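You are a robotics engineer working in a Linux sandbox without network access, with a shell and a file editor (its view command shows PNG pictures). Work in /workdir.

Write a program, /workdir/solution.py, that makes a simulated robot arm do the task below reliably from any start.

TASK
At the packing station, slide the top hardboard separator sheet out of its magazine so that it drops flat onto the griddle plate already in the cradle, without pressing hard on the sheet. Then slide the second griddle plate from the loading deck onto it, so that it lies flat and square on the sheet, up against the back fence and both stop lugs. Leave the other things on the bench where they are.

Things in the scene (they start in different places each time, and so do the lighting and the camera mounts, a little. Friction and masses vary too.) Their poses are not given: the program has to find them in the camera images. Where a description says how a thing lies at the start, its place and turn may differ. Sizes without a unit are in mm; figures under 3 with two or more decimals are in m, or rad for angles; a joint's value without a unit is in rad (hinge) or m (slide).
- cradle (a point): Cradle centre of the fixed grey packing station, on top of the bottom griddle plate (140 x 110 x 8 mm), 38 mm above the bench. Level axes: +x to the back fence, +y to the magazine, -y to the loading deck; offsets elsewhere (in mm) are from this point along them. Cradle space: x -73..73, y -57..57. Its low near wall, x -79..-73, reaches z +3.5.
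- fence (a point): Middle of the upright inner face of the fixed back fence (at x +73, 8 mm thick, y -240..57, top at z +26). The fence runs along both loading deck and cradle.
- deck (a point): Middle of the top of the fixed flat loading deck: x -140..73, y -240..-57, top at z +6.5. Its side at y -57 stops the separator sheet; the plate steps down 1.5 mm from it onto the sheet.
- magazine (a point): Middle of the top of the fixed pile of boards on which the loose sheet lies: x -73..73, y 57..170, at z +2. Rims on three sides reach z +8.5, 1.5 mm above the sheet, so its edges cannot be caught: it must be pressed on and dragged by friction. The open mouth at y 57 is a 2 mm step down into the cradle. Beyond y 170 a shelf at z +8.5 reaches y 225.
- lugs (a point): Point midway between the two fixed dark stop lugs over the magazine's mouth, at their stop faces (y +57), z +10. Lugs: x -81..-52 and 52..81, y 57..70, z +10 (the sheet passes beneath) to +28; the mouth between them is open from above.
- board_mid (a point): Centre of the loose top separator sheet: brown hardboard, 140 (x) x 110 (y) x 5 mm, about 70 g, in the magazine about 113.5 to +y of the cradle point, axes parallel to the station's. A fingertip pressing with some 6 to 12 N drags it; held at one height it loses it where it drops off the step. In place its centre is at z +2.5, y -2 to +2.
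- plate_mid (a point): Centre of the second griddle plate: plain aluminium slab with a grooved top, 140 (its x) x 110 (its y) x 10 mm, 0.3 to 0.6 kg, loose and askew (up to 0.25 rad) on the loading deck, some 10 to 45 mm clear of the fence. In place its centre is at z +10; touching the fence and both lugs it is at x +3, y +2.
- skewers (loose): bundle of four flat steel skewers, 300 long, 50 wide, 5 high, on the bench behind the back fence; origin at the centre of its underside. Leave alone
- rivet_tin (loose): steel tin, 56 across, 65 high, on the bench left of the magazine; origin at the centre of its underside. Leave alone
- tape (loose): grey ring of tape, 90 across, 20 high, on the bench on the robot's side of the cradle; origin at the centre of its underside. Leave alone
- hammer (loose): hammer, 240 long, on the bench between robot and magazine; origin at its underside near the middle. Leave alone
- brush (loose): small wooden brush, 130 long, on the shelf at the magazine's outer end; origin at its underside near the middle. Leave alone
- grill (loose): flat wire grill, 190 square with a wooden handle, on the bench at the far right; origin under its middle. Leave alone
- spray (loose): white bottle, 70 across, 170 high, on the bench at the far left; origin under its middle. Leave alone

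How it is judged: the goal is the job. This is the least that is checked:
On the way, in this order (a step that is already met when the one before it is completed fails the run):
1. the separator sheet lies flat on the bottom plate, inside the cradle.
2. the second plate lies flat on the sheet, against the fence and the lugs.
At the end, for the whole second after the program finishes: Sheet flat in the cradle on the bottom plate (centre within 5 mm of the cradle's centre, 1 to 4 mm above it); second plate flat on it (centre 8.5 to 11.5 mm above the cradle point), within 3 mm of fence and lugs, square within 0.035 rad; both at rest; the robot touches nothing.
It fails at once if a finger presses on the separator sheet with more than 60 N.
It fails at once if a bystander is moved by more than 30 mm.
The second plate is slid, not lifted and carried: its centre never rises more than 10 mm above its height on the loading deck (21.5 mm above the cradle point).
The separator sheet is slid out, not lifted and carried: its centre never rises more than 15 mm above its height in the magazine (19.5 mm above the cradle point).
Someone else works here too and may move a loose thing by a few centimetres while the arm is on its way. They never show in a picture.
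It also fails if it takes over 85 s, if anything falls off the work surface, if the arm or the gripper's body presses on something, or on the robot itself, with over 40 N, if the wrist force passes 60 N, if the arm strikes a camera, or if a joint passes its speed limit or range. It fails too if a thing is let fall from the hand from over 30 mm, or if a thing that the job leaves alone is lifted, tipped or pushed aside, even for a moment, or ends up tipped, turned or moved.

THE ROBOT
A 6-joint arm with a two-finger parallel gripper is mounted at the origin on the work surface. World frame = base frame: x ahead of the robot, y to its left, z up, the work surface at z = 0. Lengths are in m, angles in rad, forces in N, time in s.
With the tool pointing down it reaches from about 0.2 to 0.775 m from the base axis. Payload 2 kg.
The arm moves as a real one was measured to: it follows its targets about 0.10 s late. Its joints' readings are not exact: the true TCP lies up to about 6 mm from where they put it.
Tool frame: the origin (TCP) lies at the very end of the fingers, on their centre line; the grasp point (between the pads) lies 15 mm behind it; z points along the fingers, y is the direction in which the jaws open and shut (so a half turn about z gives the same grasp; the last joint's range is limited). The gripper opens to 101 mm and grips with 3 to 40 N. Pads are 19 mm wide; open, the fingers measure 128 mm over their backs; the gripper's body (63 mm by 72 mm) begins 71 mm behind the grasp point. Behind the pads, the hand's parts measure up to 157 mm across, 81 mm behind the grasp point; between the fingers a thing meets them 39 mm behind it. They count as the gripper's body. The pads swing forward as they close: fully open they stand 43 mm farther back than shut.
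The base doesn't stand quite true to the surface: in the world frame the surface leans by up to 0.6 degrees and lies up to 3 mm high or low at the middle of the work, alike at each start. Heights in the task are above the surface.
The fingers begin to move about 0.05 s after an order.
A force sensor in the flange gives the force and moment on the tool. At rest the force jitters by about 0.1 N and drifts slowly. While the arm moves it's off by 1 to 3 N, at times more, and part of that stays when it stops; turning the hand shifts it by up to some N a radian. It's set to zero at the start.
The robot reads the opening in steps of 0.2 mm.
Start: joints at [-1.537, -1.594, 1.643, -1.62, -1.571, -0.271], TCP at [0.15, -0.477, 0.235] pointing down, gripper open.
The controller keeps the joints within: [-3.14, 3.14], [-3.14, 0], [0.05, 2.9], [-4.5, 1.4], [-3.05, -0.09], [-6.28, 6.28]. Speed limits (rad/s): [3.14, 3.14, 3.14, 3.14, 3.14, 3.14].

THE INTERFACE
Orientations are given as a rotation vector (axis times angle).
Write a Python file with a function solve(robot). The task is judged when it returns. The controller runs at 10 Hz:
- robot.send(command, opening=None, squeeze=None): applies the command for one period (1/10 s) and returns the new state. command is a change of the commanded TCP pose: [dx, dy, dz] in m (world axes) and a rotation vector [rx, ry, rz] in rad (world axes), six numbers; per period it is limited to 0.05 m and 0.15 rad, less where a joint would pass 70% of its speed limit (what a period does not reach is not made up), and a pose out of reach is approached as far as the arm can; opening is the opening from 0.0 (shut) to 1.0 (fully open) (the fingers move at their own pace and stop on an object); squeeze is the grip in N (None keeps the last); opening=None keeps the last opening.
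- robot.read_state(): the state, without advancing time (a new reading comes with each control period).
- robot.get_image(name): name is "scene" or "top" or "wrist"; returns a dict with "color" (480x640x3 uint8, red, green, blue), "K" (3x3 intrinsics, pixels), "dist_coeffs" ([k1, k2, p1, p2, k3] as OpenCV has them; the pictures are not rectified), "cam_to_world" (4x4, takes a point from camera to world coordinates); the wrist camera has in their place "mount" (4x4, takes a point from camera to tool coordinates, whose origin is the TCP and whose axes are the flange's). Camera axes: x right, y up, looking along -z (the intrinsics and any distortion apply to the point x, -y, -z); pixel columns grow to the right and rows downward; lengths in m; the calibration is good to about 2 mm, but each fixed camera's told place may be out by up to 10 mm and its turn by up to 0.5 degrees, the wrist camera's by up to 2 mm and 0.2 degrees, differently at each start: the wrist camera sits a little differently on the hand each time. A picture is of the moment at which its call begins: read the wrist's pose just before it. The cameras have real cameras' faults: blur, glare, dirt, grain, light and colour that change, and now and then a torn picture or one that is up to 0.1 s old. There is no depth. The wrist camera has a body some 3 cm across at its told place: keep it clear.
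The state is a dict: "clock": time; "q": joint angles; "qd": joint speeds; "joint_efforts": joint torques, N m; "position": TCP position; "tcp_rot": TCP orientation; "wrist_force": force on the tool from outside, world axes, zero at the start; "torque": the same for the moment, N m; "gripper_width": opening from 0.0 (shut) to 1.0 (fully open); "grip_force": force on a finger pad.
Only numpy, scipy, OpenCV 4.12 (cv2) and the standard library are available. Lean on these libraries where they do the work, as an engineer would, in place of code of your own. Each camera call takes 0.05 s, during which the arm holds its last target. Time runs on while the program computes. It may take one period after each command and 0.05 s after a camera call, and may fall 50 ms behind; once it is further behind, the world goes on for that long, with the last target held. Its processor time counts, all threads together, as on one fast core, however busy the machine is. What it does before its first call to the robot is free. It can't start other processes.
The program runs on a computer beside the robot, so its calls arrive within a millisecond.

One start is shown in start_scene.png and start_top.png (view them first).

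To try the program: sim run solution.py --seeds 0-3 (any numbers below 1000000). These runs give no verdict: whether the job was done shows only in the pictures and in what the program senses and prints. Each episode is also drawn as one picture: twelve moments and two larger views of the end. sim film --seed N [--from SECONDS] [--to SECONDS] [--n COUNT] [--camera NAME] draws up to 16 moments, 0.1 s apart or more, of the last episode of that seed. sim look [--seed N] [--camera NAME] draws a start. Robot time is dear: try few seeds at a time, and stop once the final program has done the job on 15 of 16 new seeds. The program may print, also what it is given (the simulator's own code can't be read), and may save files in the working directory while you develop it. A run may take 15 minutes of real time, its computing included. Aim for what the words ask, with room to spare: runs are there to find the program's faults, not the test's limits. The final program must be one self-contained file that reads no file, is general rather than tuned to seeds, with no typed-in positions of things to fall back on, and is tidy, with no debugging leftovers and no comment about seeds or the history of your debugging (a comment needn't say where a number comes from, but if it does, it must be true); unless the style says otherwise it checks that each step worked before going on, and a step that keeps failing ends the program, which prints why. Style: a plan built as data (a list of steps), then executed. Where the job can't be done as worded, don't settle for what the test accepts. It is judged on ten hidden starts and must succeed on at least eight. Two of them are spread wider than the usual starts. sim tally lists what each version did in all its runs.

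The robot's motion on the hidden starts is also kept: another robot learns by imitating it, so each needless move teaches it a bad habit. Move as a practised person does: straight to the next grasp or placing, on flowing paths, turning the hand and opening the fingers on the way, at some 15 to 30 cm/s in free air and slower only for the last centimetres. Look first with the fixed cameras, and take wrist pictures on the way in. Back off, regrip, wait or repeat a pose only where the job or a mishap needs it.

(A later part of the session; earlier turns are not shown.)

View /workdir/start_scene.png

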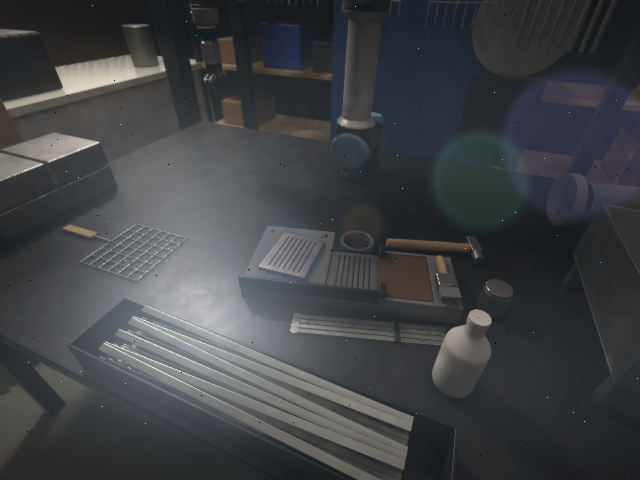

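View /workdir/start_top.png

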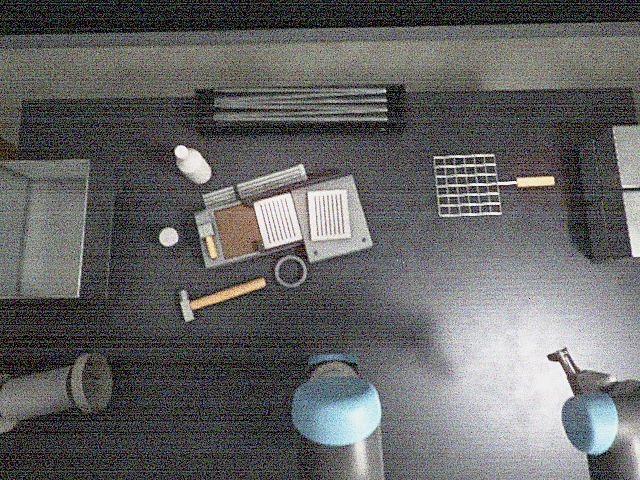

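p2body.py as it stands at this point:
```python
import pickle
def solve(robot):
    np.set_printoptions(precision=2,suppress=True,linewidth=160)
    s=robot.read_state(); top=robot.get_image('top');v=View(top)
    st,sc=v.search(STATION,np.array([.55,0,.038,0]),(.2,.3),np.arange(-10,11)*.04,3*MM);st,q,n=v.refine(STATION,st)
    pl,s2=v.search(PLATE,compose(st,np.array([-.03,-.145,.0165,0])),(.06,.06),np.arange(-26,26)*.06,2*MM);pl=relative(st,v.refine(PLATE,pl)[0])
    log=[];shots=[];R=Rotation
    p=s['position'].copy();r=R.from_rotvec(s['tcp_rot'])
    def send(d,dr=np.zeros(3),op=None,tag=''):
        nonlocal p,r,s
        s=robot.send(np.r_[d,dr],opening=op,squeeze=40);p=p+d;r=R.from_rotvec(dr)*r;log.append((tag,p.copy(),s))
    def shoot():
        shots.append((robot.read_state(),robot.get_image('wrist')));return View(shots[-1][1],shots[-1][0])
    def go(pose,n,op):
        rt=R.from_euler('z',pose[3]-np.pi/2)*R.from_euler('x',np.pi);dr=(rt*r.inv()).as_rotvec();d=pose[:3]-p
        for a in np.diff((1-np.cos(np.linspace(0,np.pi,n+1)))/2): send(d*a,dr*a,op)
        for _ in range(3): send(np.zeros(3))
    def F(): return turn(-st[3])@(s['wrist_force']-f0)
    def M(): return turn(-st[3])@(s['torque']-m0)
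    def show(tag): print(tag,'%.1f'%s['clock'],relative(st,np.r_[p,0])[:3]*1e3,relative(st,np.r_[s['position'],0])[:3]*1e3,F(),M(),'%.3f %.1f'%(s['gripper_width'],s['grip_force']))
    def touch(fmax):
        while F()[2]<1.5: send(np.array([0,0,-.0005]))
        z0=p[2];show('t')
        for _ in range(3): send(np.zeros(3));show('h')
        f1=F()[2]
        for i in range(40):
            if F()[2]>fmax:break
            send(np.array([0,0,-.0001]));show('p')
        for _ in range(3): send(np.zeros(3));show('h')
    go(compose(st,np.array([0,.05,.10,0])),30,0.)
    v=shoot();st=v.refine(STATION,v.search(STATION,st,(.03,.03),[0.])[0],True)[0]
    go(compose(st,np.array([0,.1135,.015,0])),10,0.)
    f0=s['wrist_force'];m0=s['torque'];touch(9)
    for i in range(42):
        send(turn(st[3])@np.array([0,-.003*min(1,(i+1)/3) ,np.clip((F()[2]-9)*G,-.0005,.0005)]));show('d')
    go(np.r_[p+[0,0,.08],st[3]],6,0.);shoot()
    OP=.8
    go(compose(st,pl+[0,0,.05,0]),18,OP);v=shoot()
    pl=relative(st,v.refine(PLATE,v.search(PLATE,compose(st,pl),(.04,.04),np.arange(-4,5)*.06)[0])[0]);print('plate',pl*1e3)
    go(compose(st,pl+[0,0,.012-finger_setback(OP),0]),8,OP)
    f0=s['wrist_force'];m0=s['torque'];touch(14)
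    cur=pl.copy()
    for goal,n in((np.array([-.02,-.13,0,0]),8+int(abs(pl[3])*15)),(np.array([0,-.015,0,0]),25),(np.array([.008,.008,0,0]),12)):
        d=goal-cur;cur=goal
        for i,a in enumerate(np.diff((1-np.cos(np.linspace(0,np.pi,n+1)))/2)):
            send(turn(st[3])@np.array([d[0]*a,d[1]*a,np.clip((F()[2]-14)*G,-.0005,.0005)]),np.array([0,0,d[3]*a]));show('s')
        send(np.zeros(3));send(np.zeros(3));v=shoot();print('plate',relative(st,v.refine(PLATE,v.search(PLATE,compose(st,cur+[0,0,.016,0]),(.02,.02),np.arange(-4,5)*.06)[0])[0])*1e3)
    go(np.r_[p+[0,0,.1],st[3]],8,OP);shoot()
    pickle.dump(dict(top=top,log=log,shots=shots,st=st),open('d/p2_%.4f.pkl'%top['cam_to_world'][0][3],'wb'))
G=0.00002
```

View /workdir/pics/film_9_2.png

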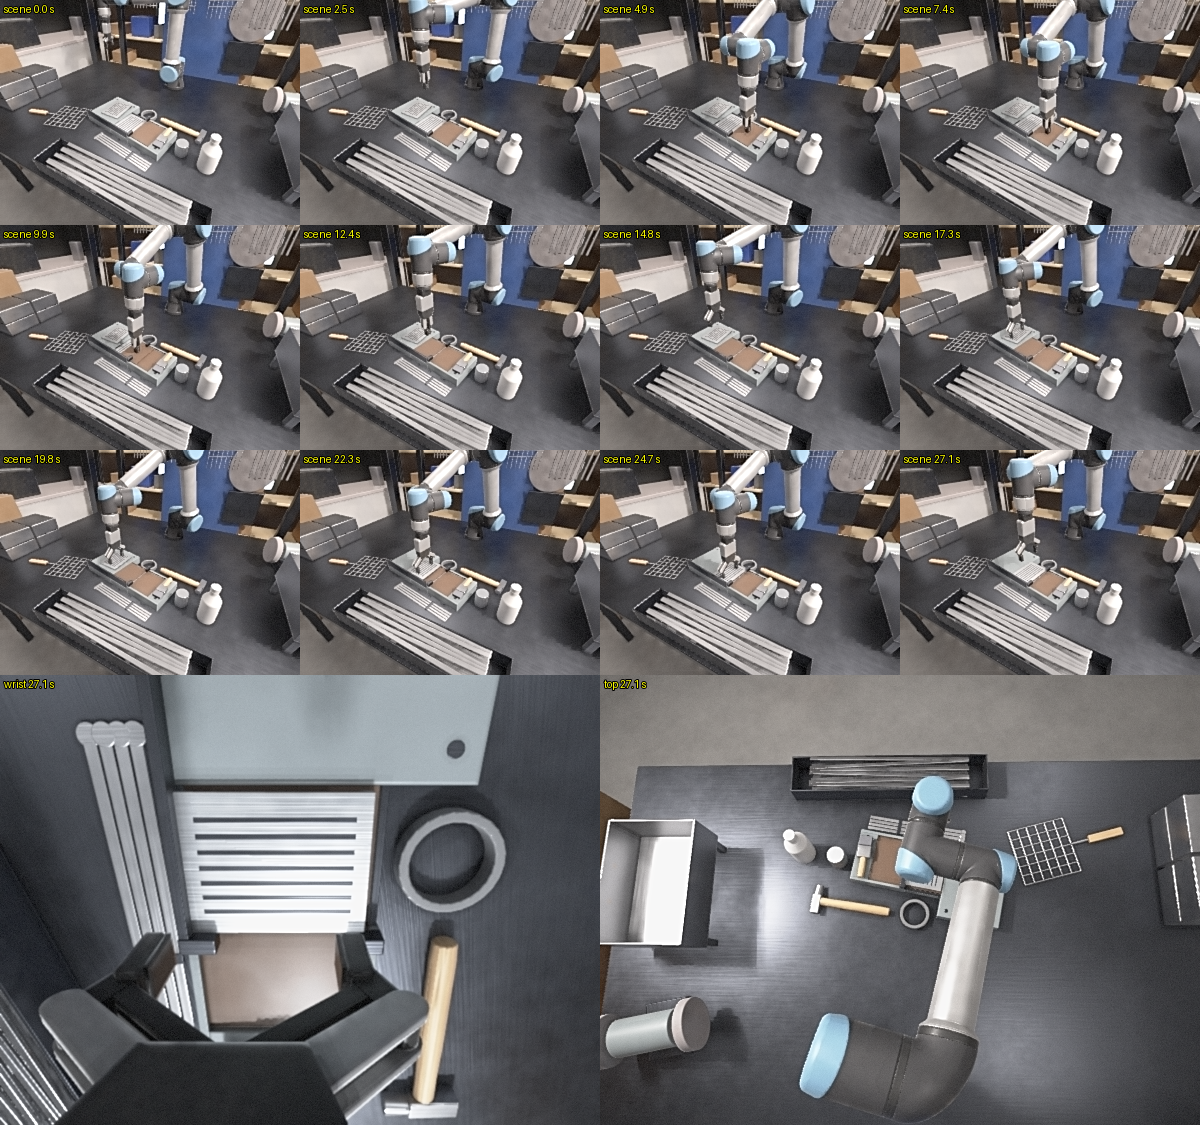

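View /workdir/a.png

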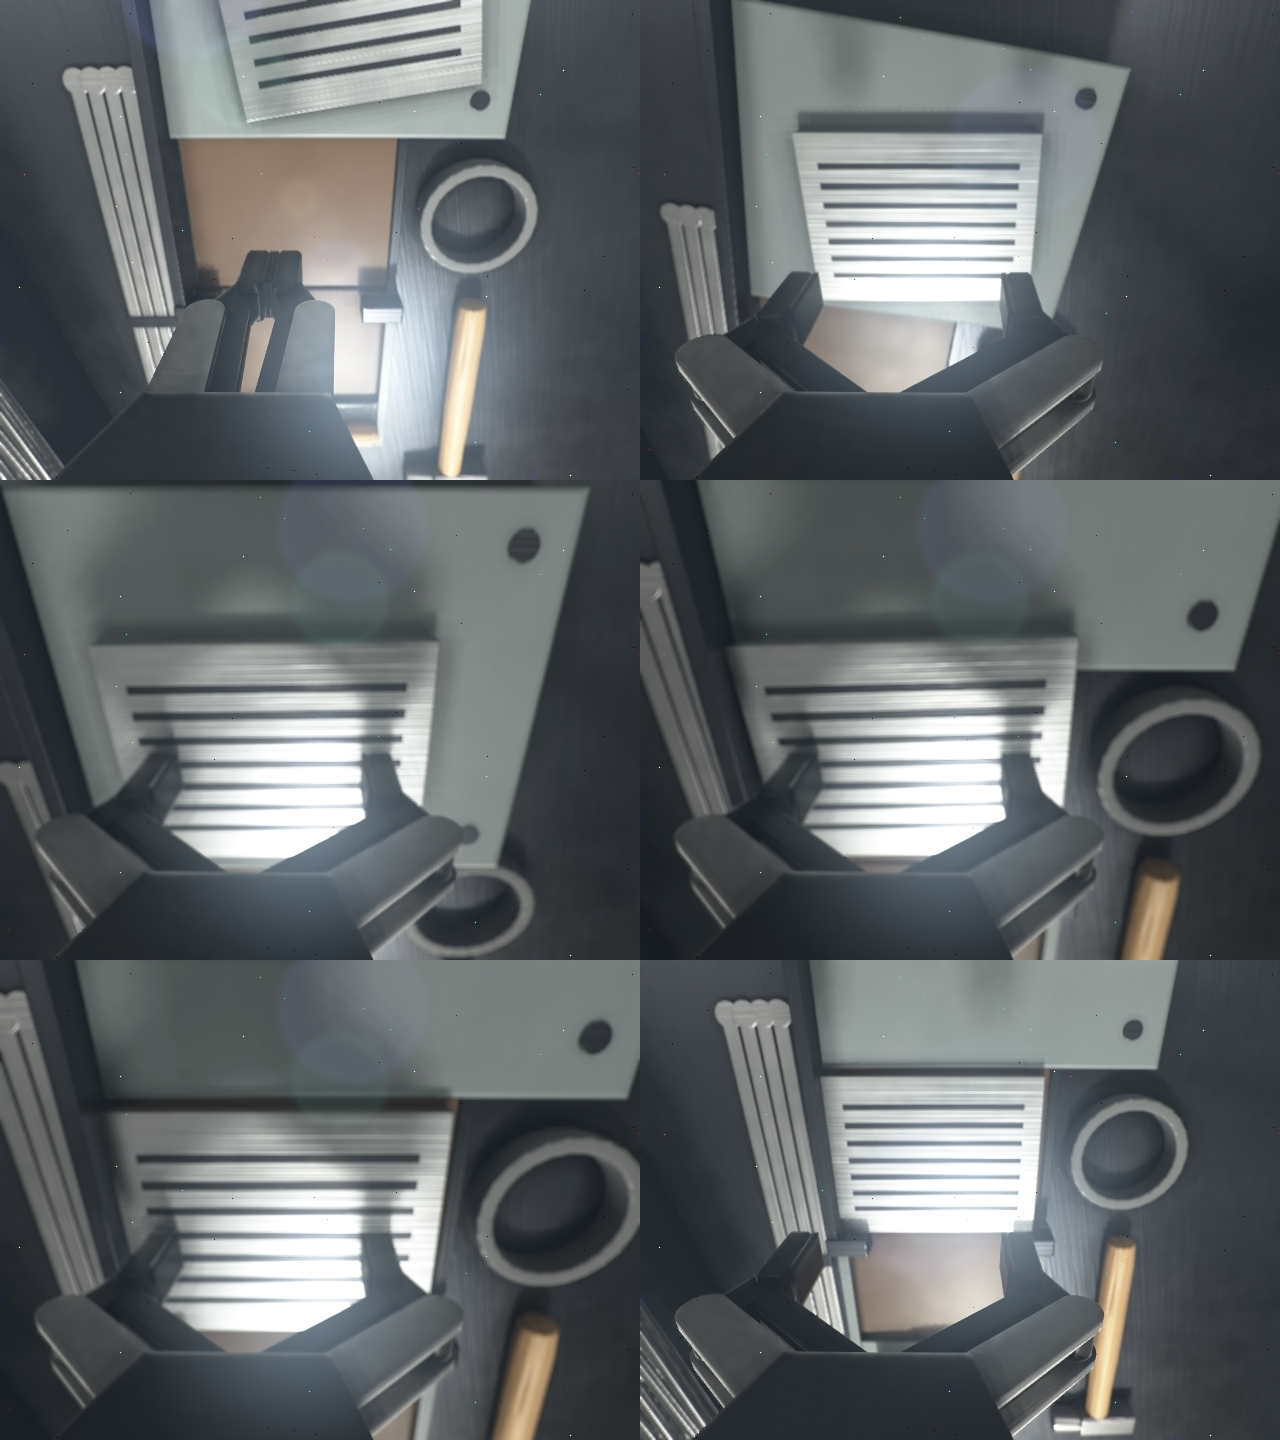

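```bash
cd /workdir; python3 - <<'E'
import pickle,glob
for f in sorted(glob.glob('d/p0_*')):print(f,pickle.load(open(f,'rb'))['top'][0]['cam_to_world'][0][3])
s=open('p2body.py').read()
a=s.index("    go(compose(st,np.array([0,.1135");b=s.index("    OP=.8")
s=s[:a]+s[b:]
s=s.replace("pl=relative(st,v.refine(PLATE,pl)[0])\n    log","pl=relative(st,v.refine(PLATE,pl)[0]);pl[3]=wrap(pl[3]-.5,np.pi)+.5\n    log")
s=s.replace("    cur=pl.copy()","""    ax=turn(st[3]+pl[3])[:,1]
    for a in [.002]*4+[0]*2+[-.002]*8+[0]*2+[.002]*4+[0]*2:
        send(np.array([0,0,(2*s['grip_force']-14)*.00003]),ax*a);show('r%+.0f'%(a*1e3))
    cur=pl.copy()""")
s=s.replace(",(np.array([0,-.015,0,0]),25),(np.array([.008,.008,0,0]),12))",",)").replace("[-.02,-.13,0,0]","[-.03,-.14,0,0]")
s=s.replace("np.arange(-4,5)*.06)[0])[0])*1e3)","np.arange(-26,26)*.06)[0])[0])*1e3)").replace('d/p2_','d/p3_')
s=s.replace("turn(-st[3])@(s['wrist_force']-f0)","hand()@(s['wrist_force']-f0)").replace("turn(-st[3])@(s['torque']-m0)","hand()@(s['torque']-m0)").replace("    def F()","    def hand(): x=r.as_matrix()[:,0];return turn(-np.arctan2(x[1],x[0])-np.pi/2)\n    def F()")
s=s.replace("show('p')","pass").replace("(F()[2]-14)*G","(2*s['grip_force']-14)*.00003")
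open('p3body.py','w').write(s)
E
cat vis.py p3body.py > probe3.py; sim run probe3.py --seeds 3,5
```

```text
d/p0_0_887.pkl 0.31614964653550065
d/p0_1_886.pkl 0.2870772178707432
d/p0_2_889.pkl 0.29140663505026704
d/p0_3_885.pkl 0.28572670486327223
d/p0_4_2713.pkl 0.30208411081914716
d/p0_5_2716.pkl 0.29181628993310105
seed 3: ran (19.49 s, 0.44 s of it while the program computed)
  peaks (forces smoothed over 0.04 s; joint_speed as a share of its limit): {'wrist_N': 16.85, 'joint_speed': 0.56}
  printed:
    plate [ -34.35 -150.32   16.5  1769.89]
    t 9.3 [ -34.35 -150.32   -4.7 ] [ -34.34 -150.33   -4.23] [1.36 1.19 3.27] [ 0.33 -0.21 -0.05] 0.800 1.6
    h 9.4 [ -34.35 -150.32   -4.7 ] [ -34.21 -150.39   -4.31] [1.76 1.35 4.71] [ 0.39 -0.23 -0.06] 0.800 2.5
    h 9.5 [ -34.35 -150.32   -4.7 ] [ -34.19 -150.4    -4.31] [1.73 1.41 4.63] [ 0.4  -0.24 -0.05] 0.800 2.5
    h 9.6 [ -34.35 -150.32   -4.7 ] [ -34.19 -150.4    -4.31] [1.67 1.54 4.96] [ 0.4  -0.23 -0.06] 0.800 2.4
    h 11.0 [ -34.35 -150.32   -6.  ] [ -33.67 -150.71   -4.65] [ 3.81  2.8  15.19] [ 0.87 -0.37 -0.1 ] 0.801 7.7
    h 11.1 [ -34.35 -150.32   -6.  ] [ -33.67 -150.72   -4.65] [ 3.9   2.81 15.22] [ 0.88 -0.39 -0.1 ] 0.801 7.7
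    h 11.2 [ -34.35 -150.32   -6.  ] [ -33.67 -150.72   -4.65] [ 4.1   2.69 15.49] [ 0.88 -0.37 -0.11] 0.801 7.7
    r+2 11.3 [ -34.35 -150.32   -5.96] [ -33.64 -150.66   -4.65] [ 4.01  2.33 14.58] [ 0.7  -0.42 -0.08] 0.801 7.3
    r+2 11.4 [ -34.35 -150.32   -5.94] [ -33.65 -150.67   -4.71] [ 2.79  1.64 13.21] [ 0.47 -0.25 -0.04] 0.801 6.6
    r+2 11.5 [ -34.35 -150.32   -5.96] [ -33.64 -150.67   -4.71] [ 0.55  1.64 13.86] [ 0.44 -0.61  0.01] 0.801 7.0
    r+2 11.6 [ -34.35 -150.32   -5.96] [ -33.62 -150.72   -4.66] [ 0.48  2.12 15.19] [ 0.57 -0.75  0.08] 0.801 7.8
    r+0 11.7 [ -34.35 -150.32   -5.91] [ -33.61 -150.75   -4.6 ] [ 0.55  2.08 15.2 ] [ 0.6  -0.71  0.08] 0.801 7.8
    r+0 11.8 [ -34.35 -150.32   -5.87] [ -33.62 -150.76   -4.58] [ 0.23  1.75 14.8 ] [ 0.52 -0.66  0.07] 0.801 7.5
    r-2 11.9 [ -34.35 -150.32   -5.84] [ -33.66 -150.76   -4.6 ] [ 0.3   1.5  13.43] [ 0.45 -0.57  0.06] 0.801 6.9
    r-2 12.0 [ -34.35 -150.32   -5.84] [ -33.68 -150.73   -4.66] [ 0.11  0.99 12.3 ] [ 0.33 -0.49  0.05] 0.801 6.3
    r-2 12.1 [ -34.35 -150.32   -5.88] [ -33.68 -150.71   -4.73] [ 0.91  1.09 12.34] [ 0.35 -0.42  0.03] 0.801 6.3
    r-2 12.2 [ -34.35 -150.32   -5.93] [ -33.67 -150.72   -4.72] [ 2.96  1.5  13.14] [ 0.52 -0.21 -0.08] 0.801 6.6
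    r-2 12.3 [ -34.35 -150.32   -5.95] [ -33.67 -150.7    -4.67] [ 3.88  2.27 14.64] [ 0.78 -0.39 -0.12] 0.801 7.5
    r-2 12.4 [ -34.35 -150.32   -5.92] [ -33.68 -150.68   -4.6 ] [ 4.59  2.9  16.06] [ 0.96 -0.55 -0.14] 0.801 8.1
    r-2 12.5 [ -34.35 -150.32   -5.85] [ -33.61 -150.69   -4.51] [ 4.09  2.17 15.7 ] [ 0.78 -0.45 -0.12] 0.801 8.0
    r-2 12.6 [ -34.35 -150.32   -5.79] [ -33.59 -150.68   -4.42] [ 4.52  2.37 15.52] [ 0.75 -0.49 -0.11] 0.801 8.1
    r+0 12.7 [ -34.35 -150.32   -5.72] [ -33.57 -150.69   -4.35] [ 4.45  2.13 15.65] [ 0.69 -0.5  -0.09] 0.801 8.0
    r+0 12.8 [ -34.35 -150.32   -5.66] [ -33.54 -150.69   -4.31] [ 3.59  1.51 14.91] [ 0.5  -0.36 -0.06] 0.801 7.5
    r+2 12.9 [ -34.35 -150.32   -5.63] [ -33.54 -150.65   -4.31] [ 3.15  1.19 13.5 ] [ 0.38 -0.31 -0.05] 0.801 7.0
    r+2 13.0 [ -34.35 -150.32   -5.63] [ -33.54 -150.67   -4.36] [ 2.65  0.32 11.94] [ 0.14 -0.13 -0.03] 0.801 6.3
    r+2 13.1 [ -34.35 -150.32   -5.67] [ -33.54 -150.69   -4.43] [ 1.93 -0.13 11.03] [-0.01  0.02  0.  ] 0.801 5.7
    r+2 13.2 [ -34.35 -150.32   -5.75] [ -33.54 -150.71   -4.52] [ 1.32 -0.33 10.39] [-0.1   0.16  0.03] 0.801 5.4
    r+0 13.3 [ -34.35 -150.32   -5.84] [ -33.53 -150.74   -4.6 ] [ 1.21 -0.28 10.79] [-0.08  0.22  0.03] 0.801 5.6
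    r+0 13.4 [ -34.35 -150.32   -5.93] [ -33.52 -150.75   -4.63] [ 1.83  0.15 11.54] [ 0.06  0.08 -0.  ] 0.801 6.2
    s 13.5 [ -34.34 -150.29   -5.97] [ -33.49 -150.75   -4.65] [ 2.02 -0.39 12.32] [-0.02  0.08  0.02] 0.801 6.3
    s 13.6 [ -34.32 -150.23   -6.01] [ -33.3  -150.71   -4.64] [ 0.93 -2.67 10.27] [-0.77  0.26  0.16] 0.801 5.7
    s 13.7 [ -34.27 -150.12   -6.09] [ -33.18 -150.7    -4.67] [ 0.43 -2.22 11.53] [-0.69  0.47  0.19] 0.801 5.9
    s 13.8 [ -34.21 -149.97   -6.16] [ -33.1  -150.68   -4.69] [-0.09 -1.98 12.39] [-0.69  0.6   0.18] 0.801 6.0
    s 13.9 [ -34.13 -149.78   -6.22] [ -33.01 -150.59   -4.7 ] [-0.4  -2.31 11.98] [-0.72  0.68  0.19] 0.801 6.1
    s 14.0 [ -34.03 -149.54   -6.27] [ -32.9  -150.45   -4.71] [-0.35 -2.37 12.58] [-0.75  0.74  0.2 ] 0.801 6.3
    s 14.1 [ -33.91 -149.27   -6.32] [ -32.79 -150.27   -4.73] [-0.15 -2.   12.48] [-0.77  0.78  0.2 ] 0.801 6.5
    s 14.2 [ -33.79 -148.97   -6.35] [ -32.66 -150.04   -4.74] [-0.51 -2.82 12.87] [-0.76  0.81  0.2 ] 0.801 6.6
    s 14.3 [ -33.64 -148.63   -6.37] [ -32.53 -149.77   -4.75] [-0.23 -3.03 12.79] [-0.76  0.84  0.2 ] 0.801 6.7
    s 14.4 [ -33.49 -148.27   -6.39] [ -32.39 -149.47   -4.76] [-0.83 -2.72 13.5 ] [-0.81  0.88  0.2 ] 0.801 6.8
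    s 14.5 [ -33.32 -147.87   -6.41] [ -32.25 -149.13   -4.76] [-0.02 -2.91 13.24] [-0.78  0.9   0.2 ] 0.801 6.8
    s 14.6 [ -33.15 -147.46   -6.42] [ -32.1  -148.77   -4.77] [-0.62 -2.75 13.61] [-0.81  0.91  0.21] 0.801 6.9
    s 14.7 [ -32.96 -147.02   -6.42] [ -31.95 -148.39   -4.78] [-0.44 -2.61 13.31] [-0.8   0.93  0.2 ] 0.801 7.0
    s 14.8 [ -32.77 -146.57   -6.42] [ -31.78 -147.98   -4.78] [-0.63 -2.83 13.61] [-0.8   0.96  0.19] 0.801 7.0
    s 14.9 [ -32.58 -146.11   -6.42] [ -31.63 -147.55   -4.79] [-0.6  -2.68 13.98] [-0.81  0.97  0.2 ] 0.801 7.1
    s 15.0 [ -32.38 -145.63   -6.41] [ -31.47 -147.11   -4.8 ] [-0.57 -3.06 13.61] [-0.81  0.98  0.2 ] 0.801 7.1
    s 15.1 [ -32.18 -145.16   -6.4 ] [ -31.3  -146.65   -4.8 ] [-0.75 -3.29 13.89] [-0.83  1.02  0.2 ] 0.801 7.2
    s 15.2 [ -31.98 -144.68   -6.39] [ -31.19 -146.13   -4.81] [ 0.07 -2.04 15.5 ] [-0.4   1.01  0.19] 0.801 7.8
    s 15.3 [ -31.78 -144.21   -6.35] [ -31.04 -145.58   -4.8 ] [-0.73 -1.65 15.29] [-0.34  0.95  0.19] 0.801 7.7
    s 15.4 [ -31.58 -143.75   -6.3 ] [ -30.87 -145.05   -4.8 ] [ 0.54 -1.45 14.85] [-0.28  0.89  0.18] 0.801 7.6
    s 15.5 [ -31.39 -143.29   -6.27] [ -30.71 -144.53   -4.8 ] [ 0.12 -1.34 14.69] [-0.21  0.82  0.19] 0.801 7.6
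    s 15.6 [ -31.21 -142.86   -6.23] [ -30.54 -144.03   -4.8 ] [-0.1  -1.08 14.32] [-0.2   0.74  0.19] 0.801 7.4
    s 15.7 [ -31.03 -142.44   -6.21] [ -30.37 -143.56   -4.8 ] [ 0.74 -1.49 14.03] [-0.19  0.64  0.19] 0.801 7.3
    s 15.8 [ -30.87 -142.05   -6.19] [ -30.2  -143.11   -4.8 ] [ 0.73 -1.31 13.86] [-0.19  0.56  0.18] 0.801 7.2
    s 15.9 [ -30.71 -141.68   -6.18] [ -30.03 -142.69   -4.8 ] [ 0.48 -1.51 13.59] [-0.2   0.48  0.18] 0.801 7.1
    s 16.0 [ -30.57 -141.35   -6.17] [ -29.87 -142.31   -4.8 ] [ 0.7  -1.63 13.09] [-0.19  0.39  0.18] 0.801 7.0
    s 16.1 [ -30.44 -141.04   -6.17] [ -29.72 -141.97   -4.8 ] [ 0.04 -1.04 12.84] [-0.19  0.33  0.18] 0.801 6.9
    s 16.2 [ -30.33 -140.77   -6.18] [ -29.58 -141.64   -4.8 ] [ 0.76 -1.43 13.46] [-0.17  0.26  0.18] 0.801 6.9
    s 16.3 [ -30.23 -140.54   -6.18] [ -29.46 -141.37   -4.81] [ 0.64 -1.16 13.77] [-0.18  0.2   0.18] 0.801 6.9
    s 16.4 [ -30.15 -140.35   -6.19] [ -29.35 -141.14   -4.81] [ 0.49 -1.31 13.65] [-0.18  0.16  0.17] 0.801 6.9
    s 16.5 [ -30.08 -140.2    -6.2 ] [ -29.26 -140.95   -4.81] [ 0.69 -1.06 13.14] [-0.17  0.13  0.17] 0.801 6.9
    s 16.6 [ -30.04 -140.09   -6.2 ] [ -29.19 -140.8    -4.81] [ 0.69 -0.67 13.24] [-0.17  0.11  0.16] 0.801 6.9
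    s 16.7 [ -30.01 -140.02   -6.21] [ -29.13 -140.7    -4.81] [ 0.61 -1.22 13.15] [-0.16  0.09  0.16] 0.801 6.9
    s 16.8 [ -30.   -140.     -6.22] [ -29.11 -140.63   -4.81] [ 0.65 -0.93 13.32] [-0.16  0.08  0.17] 0.801 6.9
    plate [ -31.15 -127.12   16.    303.83]
seed 5: ran (17.72 s, 0.28 s of it while the program computed)
  peaks (forces smoothed over 0.04 s; joint_speed as a share of its limit): {'wrist_N': 17.26, 'joint_speed': 0.52}
  printed:
    plate [ -27.15 -144.55   16.5  1503.78]
    t 8.7 [ -27.15 -144.55   -2.7 ] [ -27.02 -144.62   -2.04] [1.59 1.85 6.8 ] [ 0.6  -0.08 -0.09] 0.800 3.5
    h 8.8 [ -27.15 -144.55   -2.7 ] [ -26.83 -144.71   -2.11] [1.7  2.82 9.71] [ 0.77 -0.05 -0.09] 0.801 4.8
    h 8.9 [ -27.15 -144.55   -2.7 ] [ -26.8  -144.72   -2.12] [1.62 2.8  9.69] [ 0.77 -0.04 -0.1 ] 0.801 4.8
    h 9.0 [ -27.15 -144.55   -2.7 ] [ -26.8  -144.72   -2.12] [1.78 2.67 9.75] [ 0.78 -0.05 -0.09] 0.801 4.8
    h 9.6 [ -27.15 -144.55   -3.2 ] [ -26.55 -144.86   -2.25] [ 2.47  3.54 15.03] [ 1.07  0.   -0.12] 0.801 7.5
    h 9.7 [ -27.15 -144.55   -3.2 ] [ -26.54 -144.86   -2.25] [ 2.44  3.52 15.06] [ 1.07 -0.01 -0.13] 0.801 7.5
    h 9.8 [ -27.15 -144.55   -3.2 ] [ -26.54 -144.86   -2.25] [ 2.44  3.81 15.25] [ 1.08  0.   -0.12] 0.801 7.5
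    r+2 9.9 [ -27.15 -144.55   -3.17] [ -26.53 -144.8    -2.26] [ 2.67  3.05 14.24] [ 0.92 -0.09 -0.1 ] 0.801 7.0
    r+2 10.0 [ -27.15 -144.55   -3.17] [ -26.54 -144.82   -2.31] [ 1.69  2.61 12.93] [ 0.7  -0.06 -0.07] 0.801 6.4
    r+2 10.1 [ -27.15 -144.55   -3.21] [ -26.53 -144.82   -2.32] [-0.67  2.67 13.71] [ 0.79 -0.33  0.07] 0.801 6.9
    r+2 10.2 [ -27.15 -144.55   -3.22] [ -26.51 -144.86   -2.26] [-0.78  3.92 16.1 ] [ 1.16 -0.43  0.15] 0.801 8.1
    r+0 10.3 [ -27.15 -144.55   -3.15] [ -26.5  -144.89   -2.2 ] [-0.78  3.83 16.31] [ 1.21 -0.37  0.16] 0.801 8.2
    r+0 10.4 [ -27.15 -144.55   -3.08] [ -26.51 -144.9    -2.17] [-0.9   3.29 14.9 ] [ 1.03 -0.32  0.13] 0.801 7.5
    r-2 10.5 [ -27.15 -144.55   -3.05] [ -26.53 -144.92   -2.17] [-1.17  2.66 13.28] [ 0.73 -0.21  0.1 ] 0.801 6.6
    r-2 10.6 [ -27.15 -144.55   -3.07] [ -26.55 -144.87   -2.23] [-0.54  1.76 11.2 ] [ 0.53 -0.18  0.07] 0.801 5.8
    r-2 10.7 [ -27.15 -144.55   -3.15] [ -26.57 -144.84   -2.32] [-0.46  1.75 11.61] [ 0.52 -0.2   0.05] 0.801 5.8
    r-2 10.8 [ -27.15 -144.55   -3.22] [ -26.56 -144.85   -2.34] [ 2.01  2.36 13.04] [ 0.7   0.01 -0.11] 0.801 6.5
    r-2 10.9 [ -27.15 -144.55   -3.25] [ -26.53 -144.84   -2.29] [ 2.75  4.33 16.14] [ 1.21 -0.12 -0.18] 0.801 8.0
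    r-2 11.0 [ -27.15 -144.55   -3.19] [ -26.45 -144.86   -2.21] [ 3.01  3.48 16.29] [ 1.02 -0.09 -0.14] 0.801 8.1
    r-2 11.1 [ -27.15 -144.55   -3.12] [ -26.42 -144.85   -2.12] [ 3.01  3.27 16.31] [ 1.   -0.13 -0.15] 0.801 8.3
    r-2 11.2 [ -27.15 -144.55   -3.05] [ -26.39 -144.84   -2.03] [ 3.12  3.   16.54] [ 0.98 -0.17 -0.14] 0.801 8.4
    r+0 11.3 [ -27.15 -144.55   -2.96] [ -26.37 -144.83   -1.95] [ 3.24  2.64 16.05] [ 0.85 -0.22 -0.11] 0.801 8.1
    r+0 11.4 [ -27.15 -144.55   -2.9 ] [ -26.35 -144.83   -1.91] [ 2.81  1.83 14.68] [ 0.55 -0.13 -0.09] 0.801 7.3
    r+2 11.5 [ -27.15 -144.55   -2.88] [ -26.36 -144.8    -1.9 ] [ 2.53  1.45 13.03] [ 0.4  -0.11 -0.06] 0.801 6.7
    r+2 11.6 [ -27.15 -144.55   -2.89] [ -26.37 -144.82   -1.96] [ 1.95  0.4  11.3 ] [ 0.11 -0.02 -0.02] 0.801 5.8
    r+2 11.7 [ -27.15 -144.55   -2.97] [ -26.38 -144.84   -2.04] [ 1.65  0.1  10.43] [-0.03  0.08  0.02] 0.801 5.3
    r+2 11.8 [ -27.15 -144.55   -3.07] [ -26.39 -144.87   -2.14] [ 1.22  0.11 10.31] [-0.06  0.16  0.03] 0.801 5.2
    r+0 11.9 [ -27.15 -144.55   -3.18] [ -26.38 -144.89   -2.22] [ 1.4   0.29 11.12] [0.06 0.21 0.  ] 0.801 5.7
    r+0 12.0 [ -27.15 -144.55   -3.26] [ -26.37 -144.91   -2.26] [ 1.73  1.29 12.72] [ 0.32  0.15 -0.03] 0.801 6.5
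    s 12.1 [ -27.16 -144.54   -3.29] [ -26.33 -144.91   -2.27] [ 1.7   0.66 12.96] [ 0.17  0.14 -0.  ] 0.801 6.5
    s 12.2 [ -27.18 -144.5    -3.32] [ -26.14 -144.92   -2.25] [ 1.29 -2.24 10.74] [-0.68  0.24  0.14] 0.801 5.3
    s 12.3 [ -27.22 -144.44   -3.42] [ -26.12 -144.98   -2.28] [ 0.48 -1.25 11.49] [-0.62  0.47  0.18] 0.801 5.8
    s 12.4 [ -27.27 -144.36   -3.49] [ -26.11 -145.     -2.3 ] [ 0.32 -1.99 11.96] [-0.66  0.58  0.18] 0.801 6.1
    s 12.5 [ -27.34 -144.25   -3.54] [ -26.12 -144.97   -2.31] [-0.14 -1.74 12.39] [-0.62  0.65  0.18] 0.801 6.4
    s 12.6 [ -27.42 -144.12   -3.58] [ -26.17 -144.9    -2.33] [-0.2  -1.99 13.28] [-0.71  0.69  0.18] 0.801 6.6
    s 12.7 [ -27.52 -143.97   -3.6 ] [ -26.23 -144.81   -2.33] [ 0.29 -2.07 13.49] [-0.71  0.69  0.17] 0.801 6.7
    s 12.8 [ -27.62 -143.8    -3.62] [ -26.33 -144.68   -2.35] [ 0.29 -1.87 13.38] [-0.68  0.72  0.18] 0.801 6.8
    s 12.9 [ -27.74 -143.61   -3.63] [ -26.44 -144.53   -2.36] [ 0.44 -2.13 13.76] [-0.7   0.72  0.16] 0.801 6.9
    s 13.0 [ -27.86 -143.41   -3.64] [ -26.56 -144.37   -2.36] [ 0.23 -1.35 13.59] [-0.76  0.72  0.16] 0.801 7.0
    s 13.1 [ -28.   -143.2    -3.64] [ -26.7  -144.19   -2.36] [ 0.57 -1.63 13.17] [-0.78  0.76  0.16] 0.801 7.0
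    s 13.2 [ -28.14 -142.98   -3.64] [ -26.86 -143.99   -2.37] [ 0.69 -1.51 13.55] [-0.73  0.73  0.14] 0.801 7.1
    s 13.3 [ -28.28 -142.75   -3.63] [ -27.02 -143.78   -2.38] [ 1.11 -1.91 13.48] [-0.79  0.72  0.13] 0.801 7.1
    s 13.4 [ -28.43 -142.51   -3.62] [ -27.21 -143.54   -2.39] [ 0.64 -1.49 14.67] [-0.59  0.76  0.15] 0.801 7.4
    s 13.5 [ -28.58 -142.28   -3.6 ] [ -27.43 -143.23   -2.39] [ 0.57 -0.08 15.44] [-0.27  0.72  0.12] 0.801 7.8
    s 13.6 [ -28.72 -142.04   -3.55] [ -27.62 -142.93   -2.38] [ 0.94  0.24 15.07] [-0.2   0.62  0.09] 0.801 7.7
    s 13.7 [ -28.87 -141.8    -3.5 ] [ -27.8  -142.64   -2.38] [ 1.39  0.44 14.7 ] [-0.13  0.54  0.09] 0.801 7.6
    s 13.8 [ -29.02 -141.57   -3.47] [ -27.97 -142.35   -2.38] [ 1.31  0.92 14.06] [-0.1   0.42  0.08] 0.801 7.3
    s 13.9 [ -29.16 -141.35   -3.45] [ -28.13 -142.08   -2.37] [ 1.37  1.23 14.36] [-0.08  0.31  0.08] 0.801 7.2
    s 14.0 [ -29.29 -141.14   -3.44] [ -28.26 -141.84   -2.37] [ 1.42  0.98 13.44] [-0.07  0.2   0.07] 0.801 7.0
    s 14.1 [ -29.41 -140.94   -3.44] [ -28.39 -141.6    -2.37] [ 0.92  1.75 13.68] [-0.05  0.11  0.06] 0.801 6.9
    s 14.2 [ -29.53 -140.75   -3.44] [ -28.5  -141.39   -2.38] [ 1.68  1.93 13.7 ] [-0.03  0.02  0.06] 0.801 6.9
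    s 14.3 [ -29.63 -140.58   -3.45] [ -28.6  -141.2    -2.37] [ 1.78  1.37 13.36] [-0.03 -0.05  0.05] 0.801 6.8
    s 14.4 [ -29.73 -140.43   -3.46] [ -28.69 -141.02   -2.38] [ 2.18  1.52 13.49] [-0.02 -0.12  0.04] 0.801 6.8
    s 14.5 [ -29.81 -140.3    -3.47] [ -28.76 -140.87   -2.37] [ 1.61  1.79 13.62] [ 0.   -0.17  0.05] 0.801 6.8
    s 14.6 [ -29.88 -140.2    -3.48] [ -28.82 -140.75   -2.38] [ 2.07  2.11 13.32] [ 0.02 -0.22  0.04] 0.801 6.8
    s 14.7 [ -29.93 -140.11   -3.49] [ -28.88 -140.64   -2.38] [ 1.8   2.05 13.78] [ 0.01 -0.24  0.04] 0.801 6.8
    s 14.8 [ -29.97 -140.05   -3.5 ] [ -28.91 -140.55   -2.38] [ 1.59  1.94 13.72] [ 0.04 -0.28  0.04] 0.801 6.9
    s 14.9 [ -29.99 -140.01   -3.51] [ -28.95 -140.49   -2.39] [ 1.91  1.69 13.72] [ 0.03 -0.29  0.03] 0.801 6.9
    s 15.0 [ -30.   -140.     -3.52] [ -28.96 -140.46   -2.39] [ 1.68  2.16 13.97] [ 0.03 -0.28  0.04] 0.801 6.9
    plate [ -30.12 -131.89   16.    185.92]
seed 3 drawn, picture: /workdir/pics/film_11_3.png
seed 5 drawn, picture: /workdir/pics/film_11_5.png
2 run
```

```bash
cd /workdir; cat > t2.py <<'E'
import pickle,glob,numpy as np
from scipy.spatial.transform import Rotation as R
np.set_printoptions(precision=2,suppress=True,linewidth=160)
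for f in sorted(glob.glob('d/p3_*'))+sorted(glob.glob('d/p1_*')):
    d=pickle.load(open(f,'rb'));print(f)
    L=[l if isinstance(l,dict) else l[2] for l in d['log']]
    for s in (L[30:72:2]+L[-8::3] if 'p3' in f else L[-26::2]):
        r=R.from_rotvec(s['tcp_rot']).inv()
        print('%.1f q6 %.2f'%(s['clock'],s['q'][5]),r.apply(s['wrist_force']),r.apply(s['torque']),s['wrist_force'],s['grip_force'])
E
python3 t2.py
```

```text
d/p3_0.2918.pkl
3.4 q6 1.54 [ 0.15 -0.86  0.48] [ 0.07 -0.02  0.03] [ 0.83 -0.25 -0.48] 0.0
3.6 q6 1.54 [ 0.4  -0.78  0.28] [0.06 0.01 0.03] [ 0.73 -0.49 -0.28] 0.0
3.9 q6 1.52 [-0.43 -1.25  0.18] [ 0.07 -0.06  0.02] [ 1.28  0.31 -0.18] 0.0
4.1 q6 1.40 [-1.01 -1.85 -0.67] [ 0.08 -0.07  0.01] [1.86 1.01 0.67] 0.0
4.3 q6 1.18 [-1.03 -0.19 -0.36] [ 0.03 -0.06 -0.  ] [0.02 1.05 0.36] 0.0
4.5 q6 0.90 [-1.4  -0.53  0.2 ] [ 0.04 -0.03  0.  ] [-0.05  1.5  -0.2 ] 0.0
4.7 q6 0.57 [-0.04 -0.14  0.65] [-0.02 -0.03 -0.02] [ 0.09  0.12 -0.65] 0.0
4.9 q6 0.25 [-1.77  1.52  0.25] [-0.07 -0.03 -0.05] [-2.33 -0.12 -0.25] 0.0
5.1 q6 -0.03 [-1.43  0.38  0.31] [-0.1  -0.04 -0.05] [-1.45  0.26 -0.31] 0.0
5.3 q6 -0.23 [-0.77  2.07  0.12] [-0.13 -0.04 -0.08] [-1.31 -1.79 -0.12] 0.0
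5.5 q6 -0.33 [-0.8   2.26  0.67] [-0.17 -0.05 -0.08] [-1.22 -2.07 -0.67] 0.0
5.7 q6 -0.35 [-0.93  2.31  0.37] [-0.13 -0.05 -0.09] [-1.33 -2.11 -0.37] 0.0
5.9 q6 -0.35 [-0.89  2.24 -0.07] [-0.12 -0.05 -0.09] [-1.27 -2.05  0.07] 0.0
6.1 q6 -0.35 [-1.1   1.98 -0.49] [-0.12 -0.07 -0.09] [-1.43 -1.75  0.49] 0.0
6.3 q6 -0.35 [-1.87  2.23 -0.5 ] [-0.11 -0.09 -0.09] [-2.24 -1.86  0.5 ] 0.0
6.5 q6 -0.35 [-0.74  2.43  0.42] [-0.12 -0.06 -0.08] [-1.16 -2.25 -0.42] 0.0
6.7 q6 -0.35 [-1.03  2.76 -0.31] [-0.13 -0.06 -0.09] [-1.51 -2.53  0.31] 0.0
6.9 q6 -0.35 [-0.74  2.45 -0.34] [-0.12 -0.05 -0.09] [-1.17 -2.28  0.34] 0.0
7.1 q6 -0.35 [-0.99  2.66 -0.54] [-0.13 -0.06 -0.09] [-1.45 -2.44  0.54] 0.0
7.3 q6 -0.35 [-0.98  2.58 -0.55] [-0.14 -0.07 -0.1 ] [-1.43 -2.37  0.55] 0.0
7.5 q6 -0.35 [-1.23  2.54 -0.49] [-0.12 -0.08 -0.09] [-1.67 -2.27  0.49] 0.0
15.7 q6 1.16 [ 0.91 -1.36  0.8 ] [0.08 0.   0.03] [ 1.25 -1.06 -0.8 ] 0.0
16.0 q6 1.16 [ 0.56 -1.04 -0.4 ] [0.08 0.01 0.03] [ 0.97 -0.67  0.4 ] 0.0
16.3 q6 1.16 [ 0.25 -1.49  0.73] [0.07 0.01 0.04] [ 1.46 -0.42 -0.73] 0.0
d/p3_0.3161.pkl
3.6 q6 1.34 [0.58 0.04 0.37] [ 0.02 -0.03  0.  ] [-0.01 -0.58 -0.37] 0.0
3.8 q6 1.35 [0.75 0.2  0.47] [-0.01 -0.01  0.  ] [-0.17 -0.76 -0.47] 0.0
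4.0 q6 1.32 [ 0.49 -0.2   0.06] [ 0.01 -0.05 -0.  ] [ 0.23 -0.48 -0.06] 0.0
4.2 q6 1.19 [-0.34 -0.75  0.42] [ 0.02 -0.06  0.  ] [ 0.68  0.46 -0.42] 0.0
4.4 q6 0.95 [-0.72  0.28 -0.46] [ 0.01 -0.04  0.01] [-0.52  0.57  0.46] 0.0
4.6 q6 0.63 [-1.77  0.16  0.25] [ 0.03 -0.03  0.  ] [-1.19  1.32 -0.25] 0.0
4.8 q6 0.28 [-1.4  -0.44  1.71] [ 0.02 -0.01 -0.  ] [-0.87  1.18 -1.71] 0.0
5.0 q6 -0.07 [-0.92 -0.34  0.72] [ 0.01 -0.01 -0.  ] [-0.76  0.62 -0.72] 0.0
5.2 q6 -0.38 [-1.    0.67 -0.43] [-0.   -0.01 -0.01] [-1.04 -0.59  0.43] 0.0
5.4 q6 -0.60 [-1.38 -0.29 -0.29] [-0.02 -0.02 -0.01] [-1.4   0.13  0.29] 0.0
5.6 q6 -0.71 [-1.55 -0.02  0.47] [-0.02 -0.03 -0.  ] [-1.52 -0.31 -0.47] 0.0
5.8 q6 -0.73 [-1.4  -0.31  0.25] [ 0.02 -0.    0.  ] [-1.44 -0.01 -0.25] 0.0
6.1 q6 -0.73 [-1.5  -0.58 -0.12] [ 0.01 -0.01 -0.01] [-1.59  0.22  0.12] 0.0
6.3 q6 -0.73 [-1.68 -0.52 -0.45] [-0.  0. -0.] [-1.76  0.13  0.45] 0.0
6.5 q6 -0.73 [-1.84 -0.12 -0.01] [ 0.01 -0.01  0.  ] [-1.82 -0.3   0.01] 0.0
6.7 q6 -0.73 [-1.88 -0.9   0.5 ] [ 0.01 -0.02  0.  ] [-2.03  0.45 -0.5 ] 0.0
6.9 q6 -0.73 [-1.78 -0.12  0.5 ] [ 0.01 -0.02  0.  ] [-1.76 -0.28 -0.5 ] 0.0
7.1 q6 -0.73 [-1.84 -0.1  -0.01] [ 0.01 -0.01 -0.  ] [-1.81 -0.31  0.01] 0.0
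7.3 q6 -0.73 [-2.25 -0.08  0.21] [ 0.01 -0.02  0.  ] [-2.21 -0.43 -0.21] 0.0
7.5 q6 -0.73 [-2.02 -0.03  0.16] [ 0.01 -0.02  0.  ] [-1.97 -0.42 -0.16] 0.0
7.7 q6 -0.73 [-1.96 -0.2   0.19] [ 0.01 -0.   -0.  ] [-1.96 -0.24 -0.19] 0.0
17.4 q6 1.06 [0.46 0.08 1.47] [ 0.02 -0.01 -0.  ] [-0.07 -0.46 -1.47] 0.0
17.7 q6 1.06 [ 0.44 -0.43  0.08] [ 0.01 -0.01 -0.  ] [ 0.45 -0.42 -0.08] 0.0
18.0 q6 1.06 [ 0.59 -0.15  0.77] [ 0.01 -0.02 -0.01] [ 0.16 -0.58 -0.77] 0.0
d/p1_0.2857.pkl
6.3 q6 1.09 [0.5  1.31 0.44] [0.01 0.04 0.02] [-1.31 -0.5  -0.44] 0.0
6.5 q6 1.09 [-0.09  1.05  0.08] [ 0.01 -0.01  0.02] [-1.05  0.09 -0.08] 0.0
6.8 q6 1.08 [-0.03  1.05  0.95] [0.02 0.01 0.01] [-1.05  0.03 -0.95] 0.0
7.0 q6 1.04 [0.93 0.77 0.41] [0.01 0.04 0.  ] [-0.71 -0.97 -0.41] 0.0
7.2 q6 0.92 [0.38 0.92 0.64] [0.01 0.02 0.  ] [-0.83 -0.56 -0.64] 0.0
7.4 q6 0.74 [ 0.65 -0.15  0.17] [ 0.01 -0.   -0.  ] [ 0.4  -0.53 -0.17] 0.0
7.6 q6 0.52 [-0.1  -1.36  0.53] [ 0.01 -0.   -0.02] [ 1.01  0.92 -0.53] 0.0
7.8 q6 0.30 [-0.29 -1.74 -1.11] [ 0.03 -0.01 -0.04] [0.79 1.57 1.11] 0.0
8.0 q6 0.09 [-0.11 -3.68 -0.33] [ 0.05 -0.   -0.06] [1.27 3.46 0.33] 0.0
8.2 q6 -0.08 [ 0.85 -5.14  0.65] [ 0.06  0.01 -0.07] [ 1.74  4.91 -0.65] 0.0
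8.4 q6 -0.19 [ 1.74 -4.64 -0.15] [ 0.07 -0.   -0.08] [1.96 4.56 0.15] 0.0
8.6 q6 -0.23 [ 1.27 -4.92  0.22] [ 0.05  0.01 -0.08] [ 1.28  4.92 -0.22] 0.0
8.8 q6 -0.23 [ 1.21 -4.52  0.32] [ 0.04  0.01 -0.08] [ 1.21  4.52 -0.32] 0.0
d/p1_0.2914.pkl
6.3 q6 1.06 [ 0.16 -1.75 -0.16] [ 0.06  0.04 -0.  ] [ 1.75 -0.17  0.16] 0.0
6.5 q6 1.05 [ 0.03 -1.82  0.04] [ 0.07 -0.   -0.  ] [ 1.82 -0.03 -0.04] 0.0
6.8 q6 1.05 [ 0.18 -1.58  0.41] [ 0.07  0.01 -0.  ] [ 1.58 -0.18 -0.41] 0.0
7.0 q6 1.00 [ 0.67 -1.27  0.53] [0.05 0.06 0.01] [ 1.3  -0.59 -0.53] 0.0
7.2 q6 0.88 [ 0.38 -0.31  0.41] [0.03 0.03 0.  ] [ 0.38 -0.31 -0.41] 0.0
7.4 q6 0.70 [-0.23  0.88 -0.55] [-0.02  0.   -0.  ] [-0.9  -0.14  0.55] 0.0
7.6 q6 0.47 [-1.25  1.82  0.71] [-0.06 -0.02 -0.01] [-2.2  -0.15 -0.71] 0.0
7.8 q6 0.24 [-2.79  2.36  0.07] [-0.09 -0.09 -0.02] [-3.65 -0.26 -0.07] 0.0
8.0 q6 0.02 [-4.86  3.7   0.11] [-0.08 -0.15 -0.03] [-5.89 -1.64 -0.11] 0.0
8.2 q6 -0.15 [-6.17  3.27 -0.12] [-0.07 -0.19 -0.05] [-6.65 -2.14  0.11] 0.0
8.4 q6 -0.26 [-6.59  3.47 -0.24] [-0.07 -0.23 -0.06] [-6.75 -3.16  0.24] 0.0
8.6 q6 -0.30 [-6.62  3.46  0.23] [-0.09 -0.22 -0.05] [-6.63 -3.44 -0.23] 0.0
8.8 q6 -0.30 [-6.69  3.56  0.2 ] [-0.11 -0.22 -0.05] [-6.69 -3.56 -0.2 ] 0.0
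```

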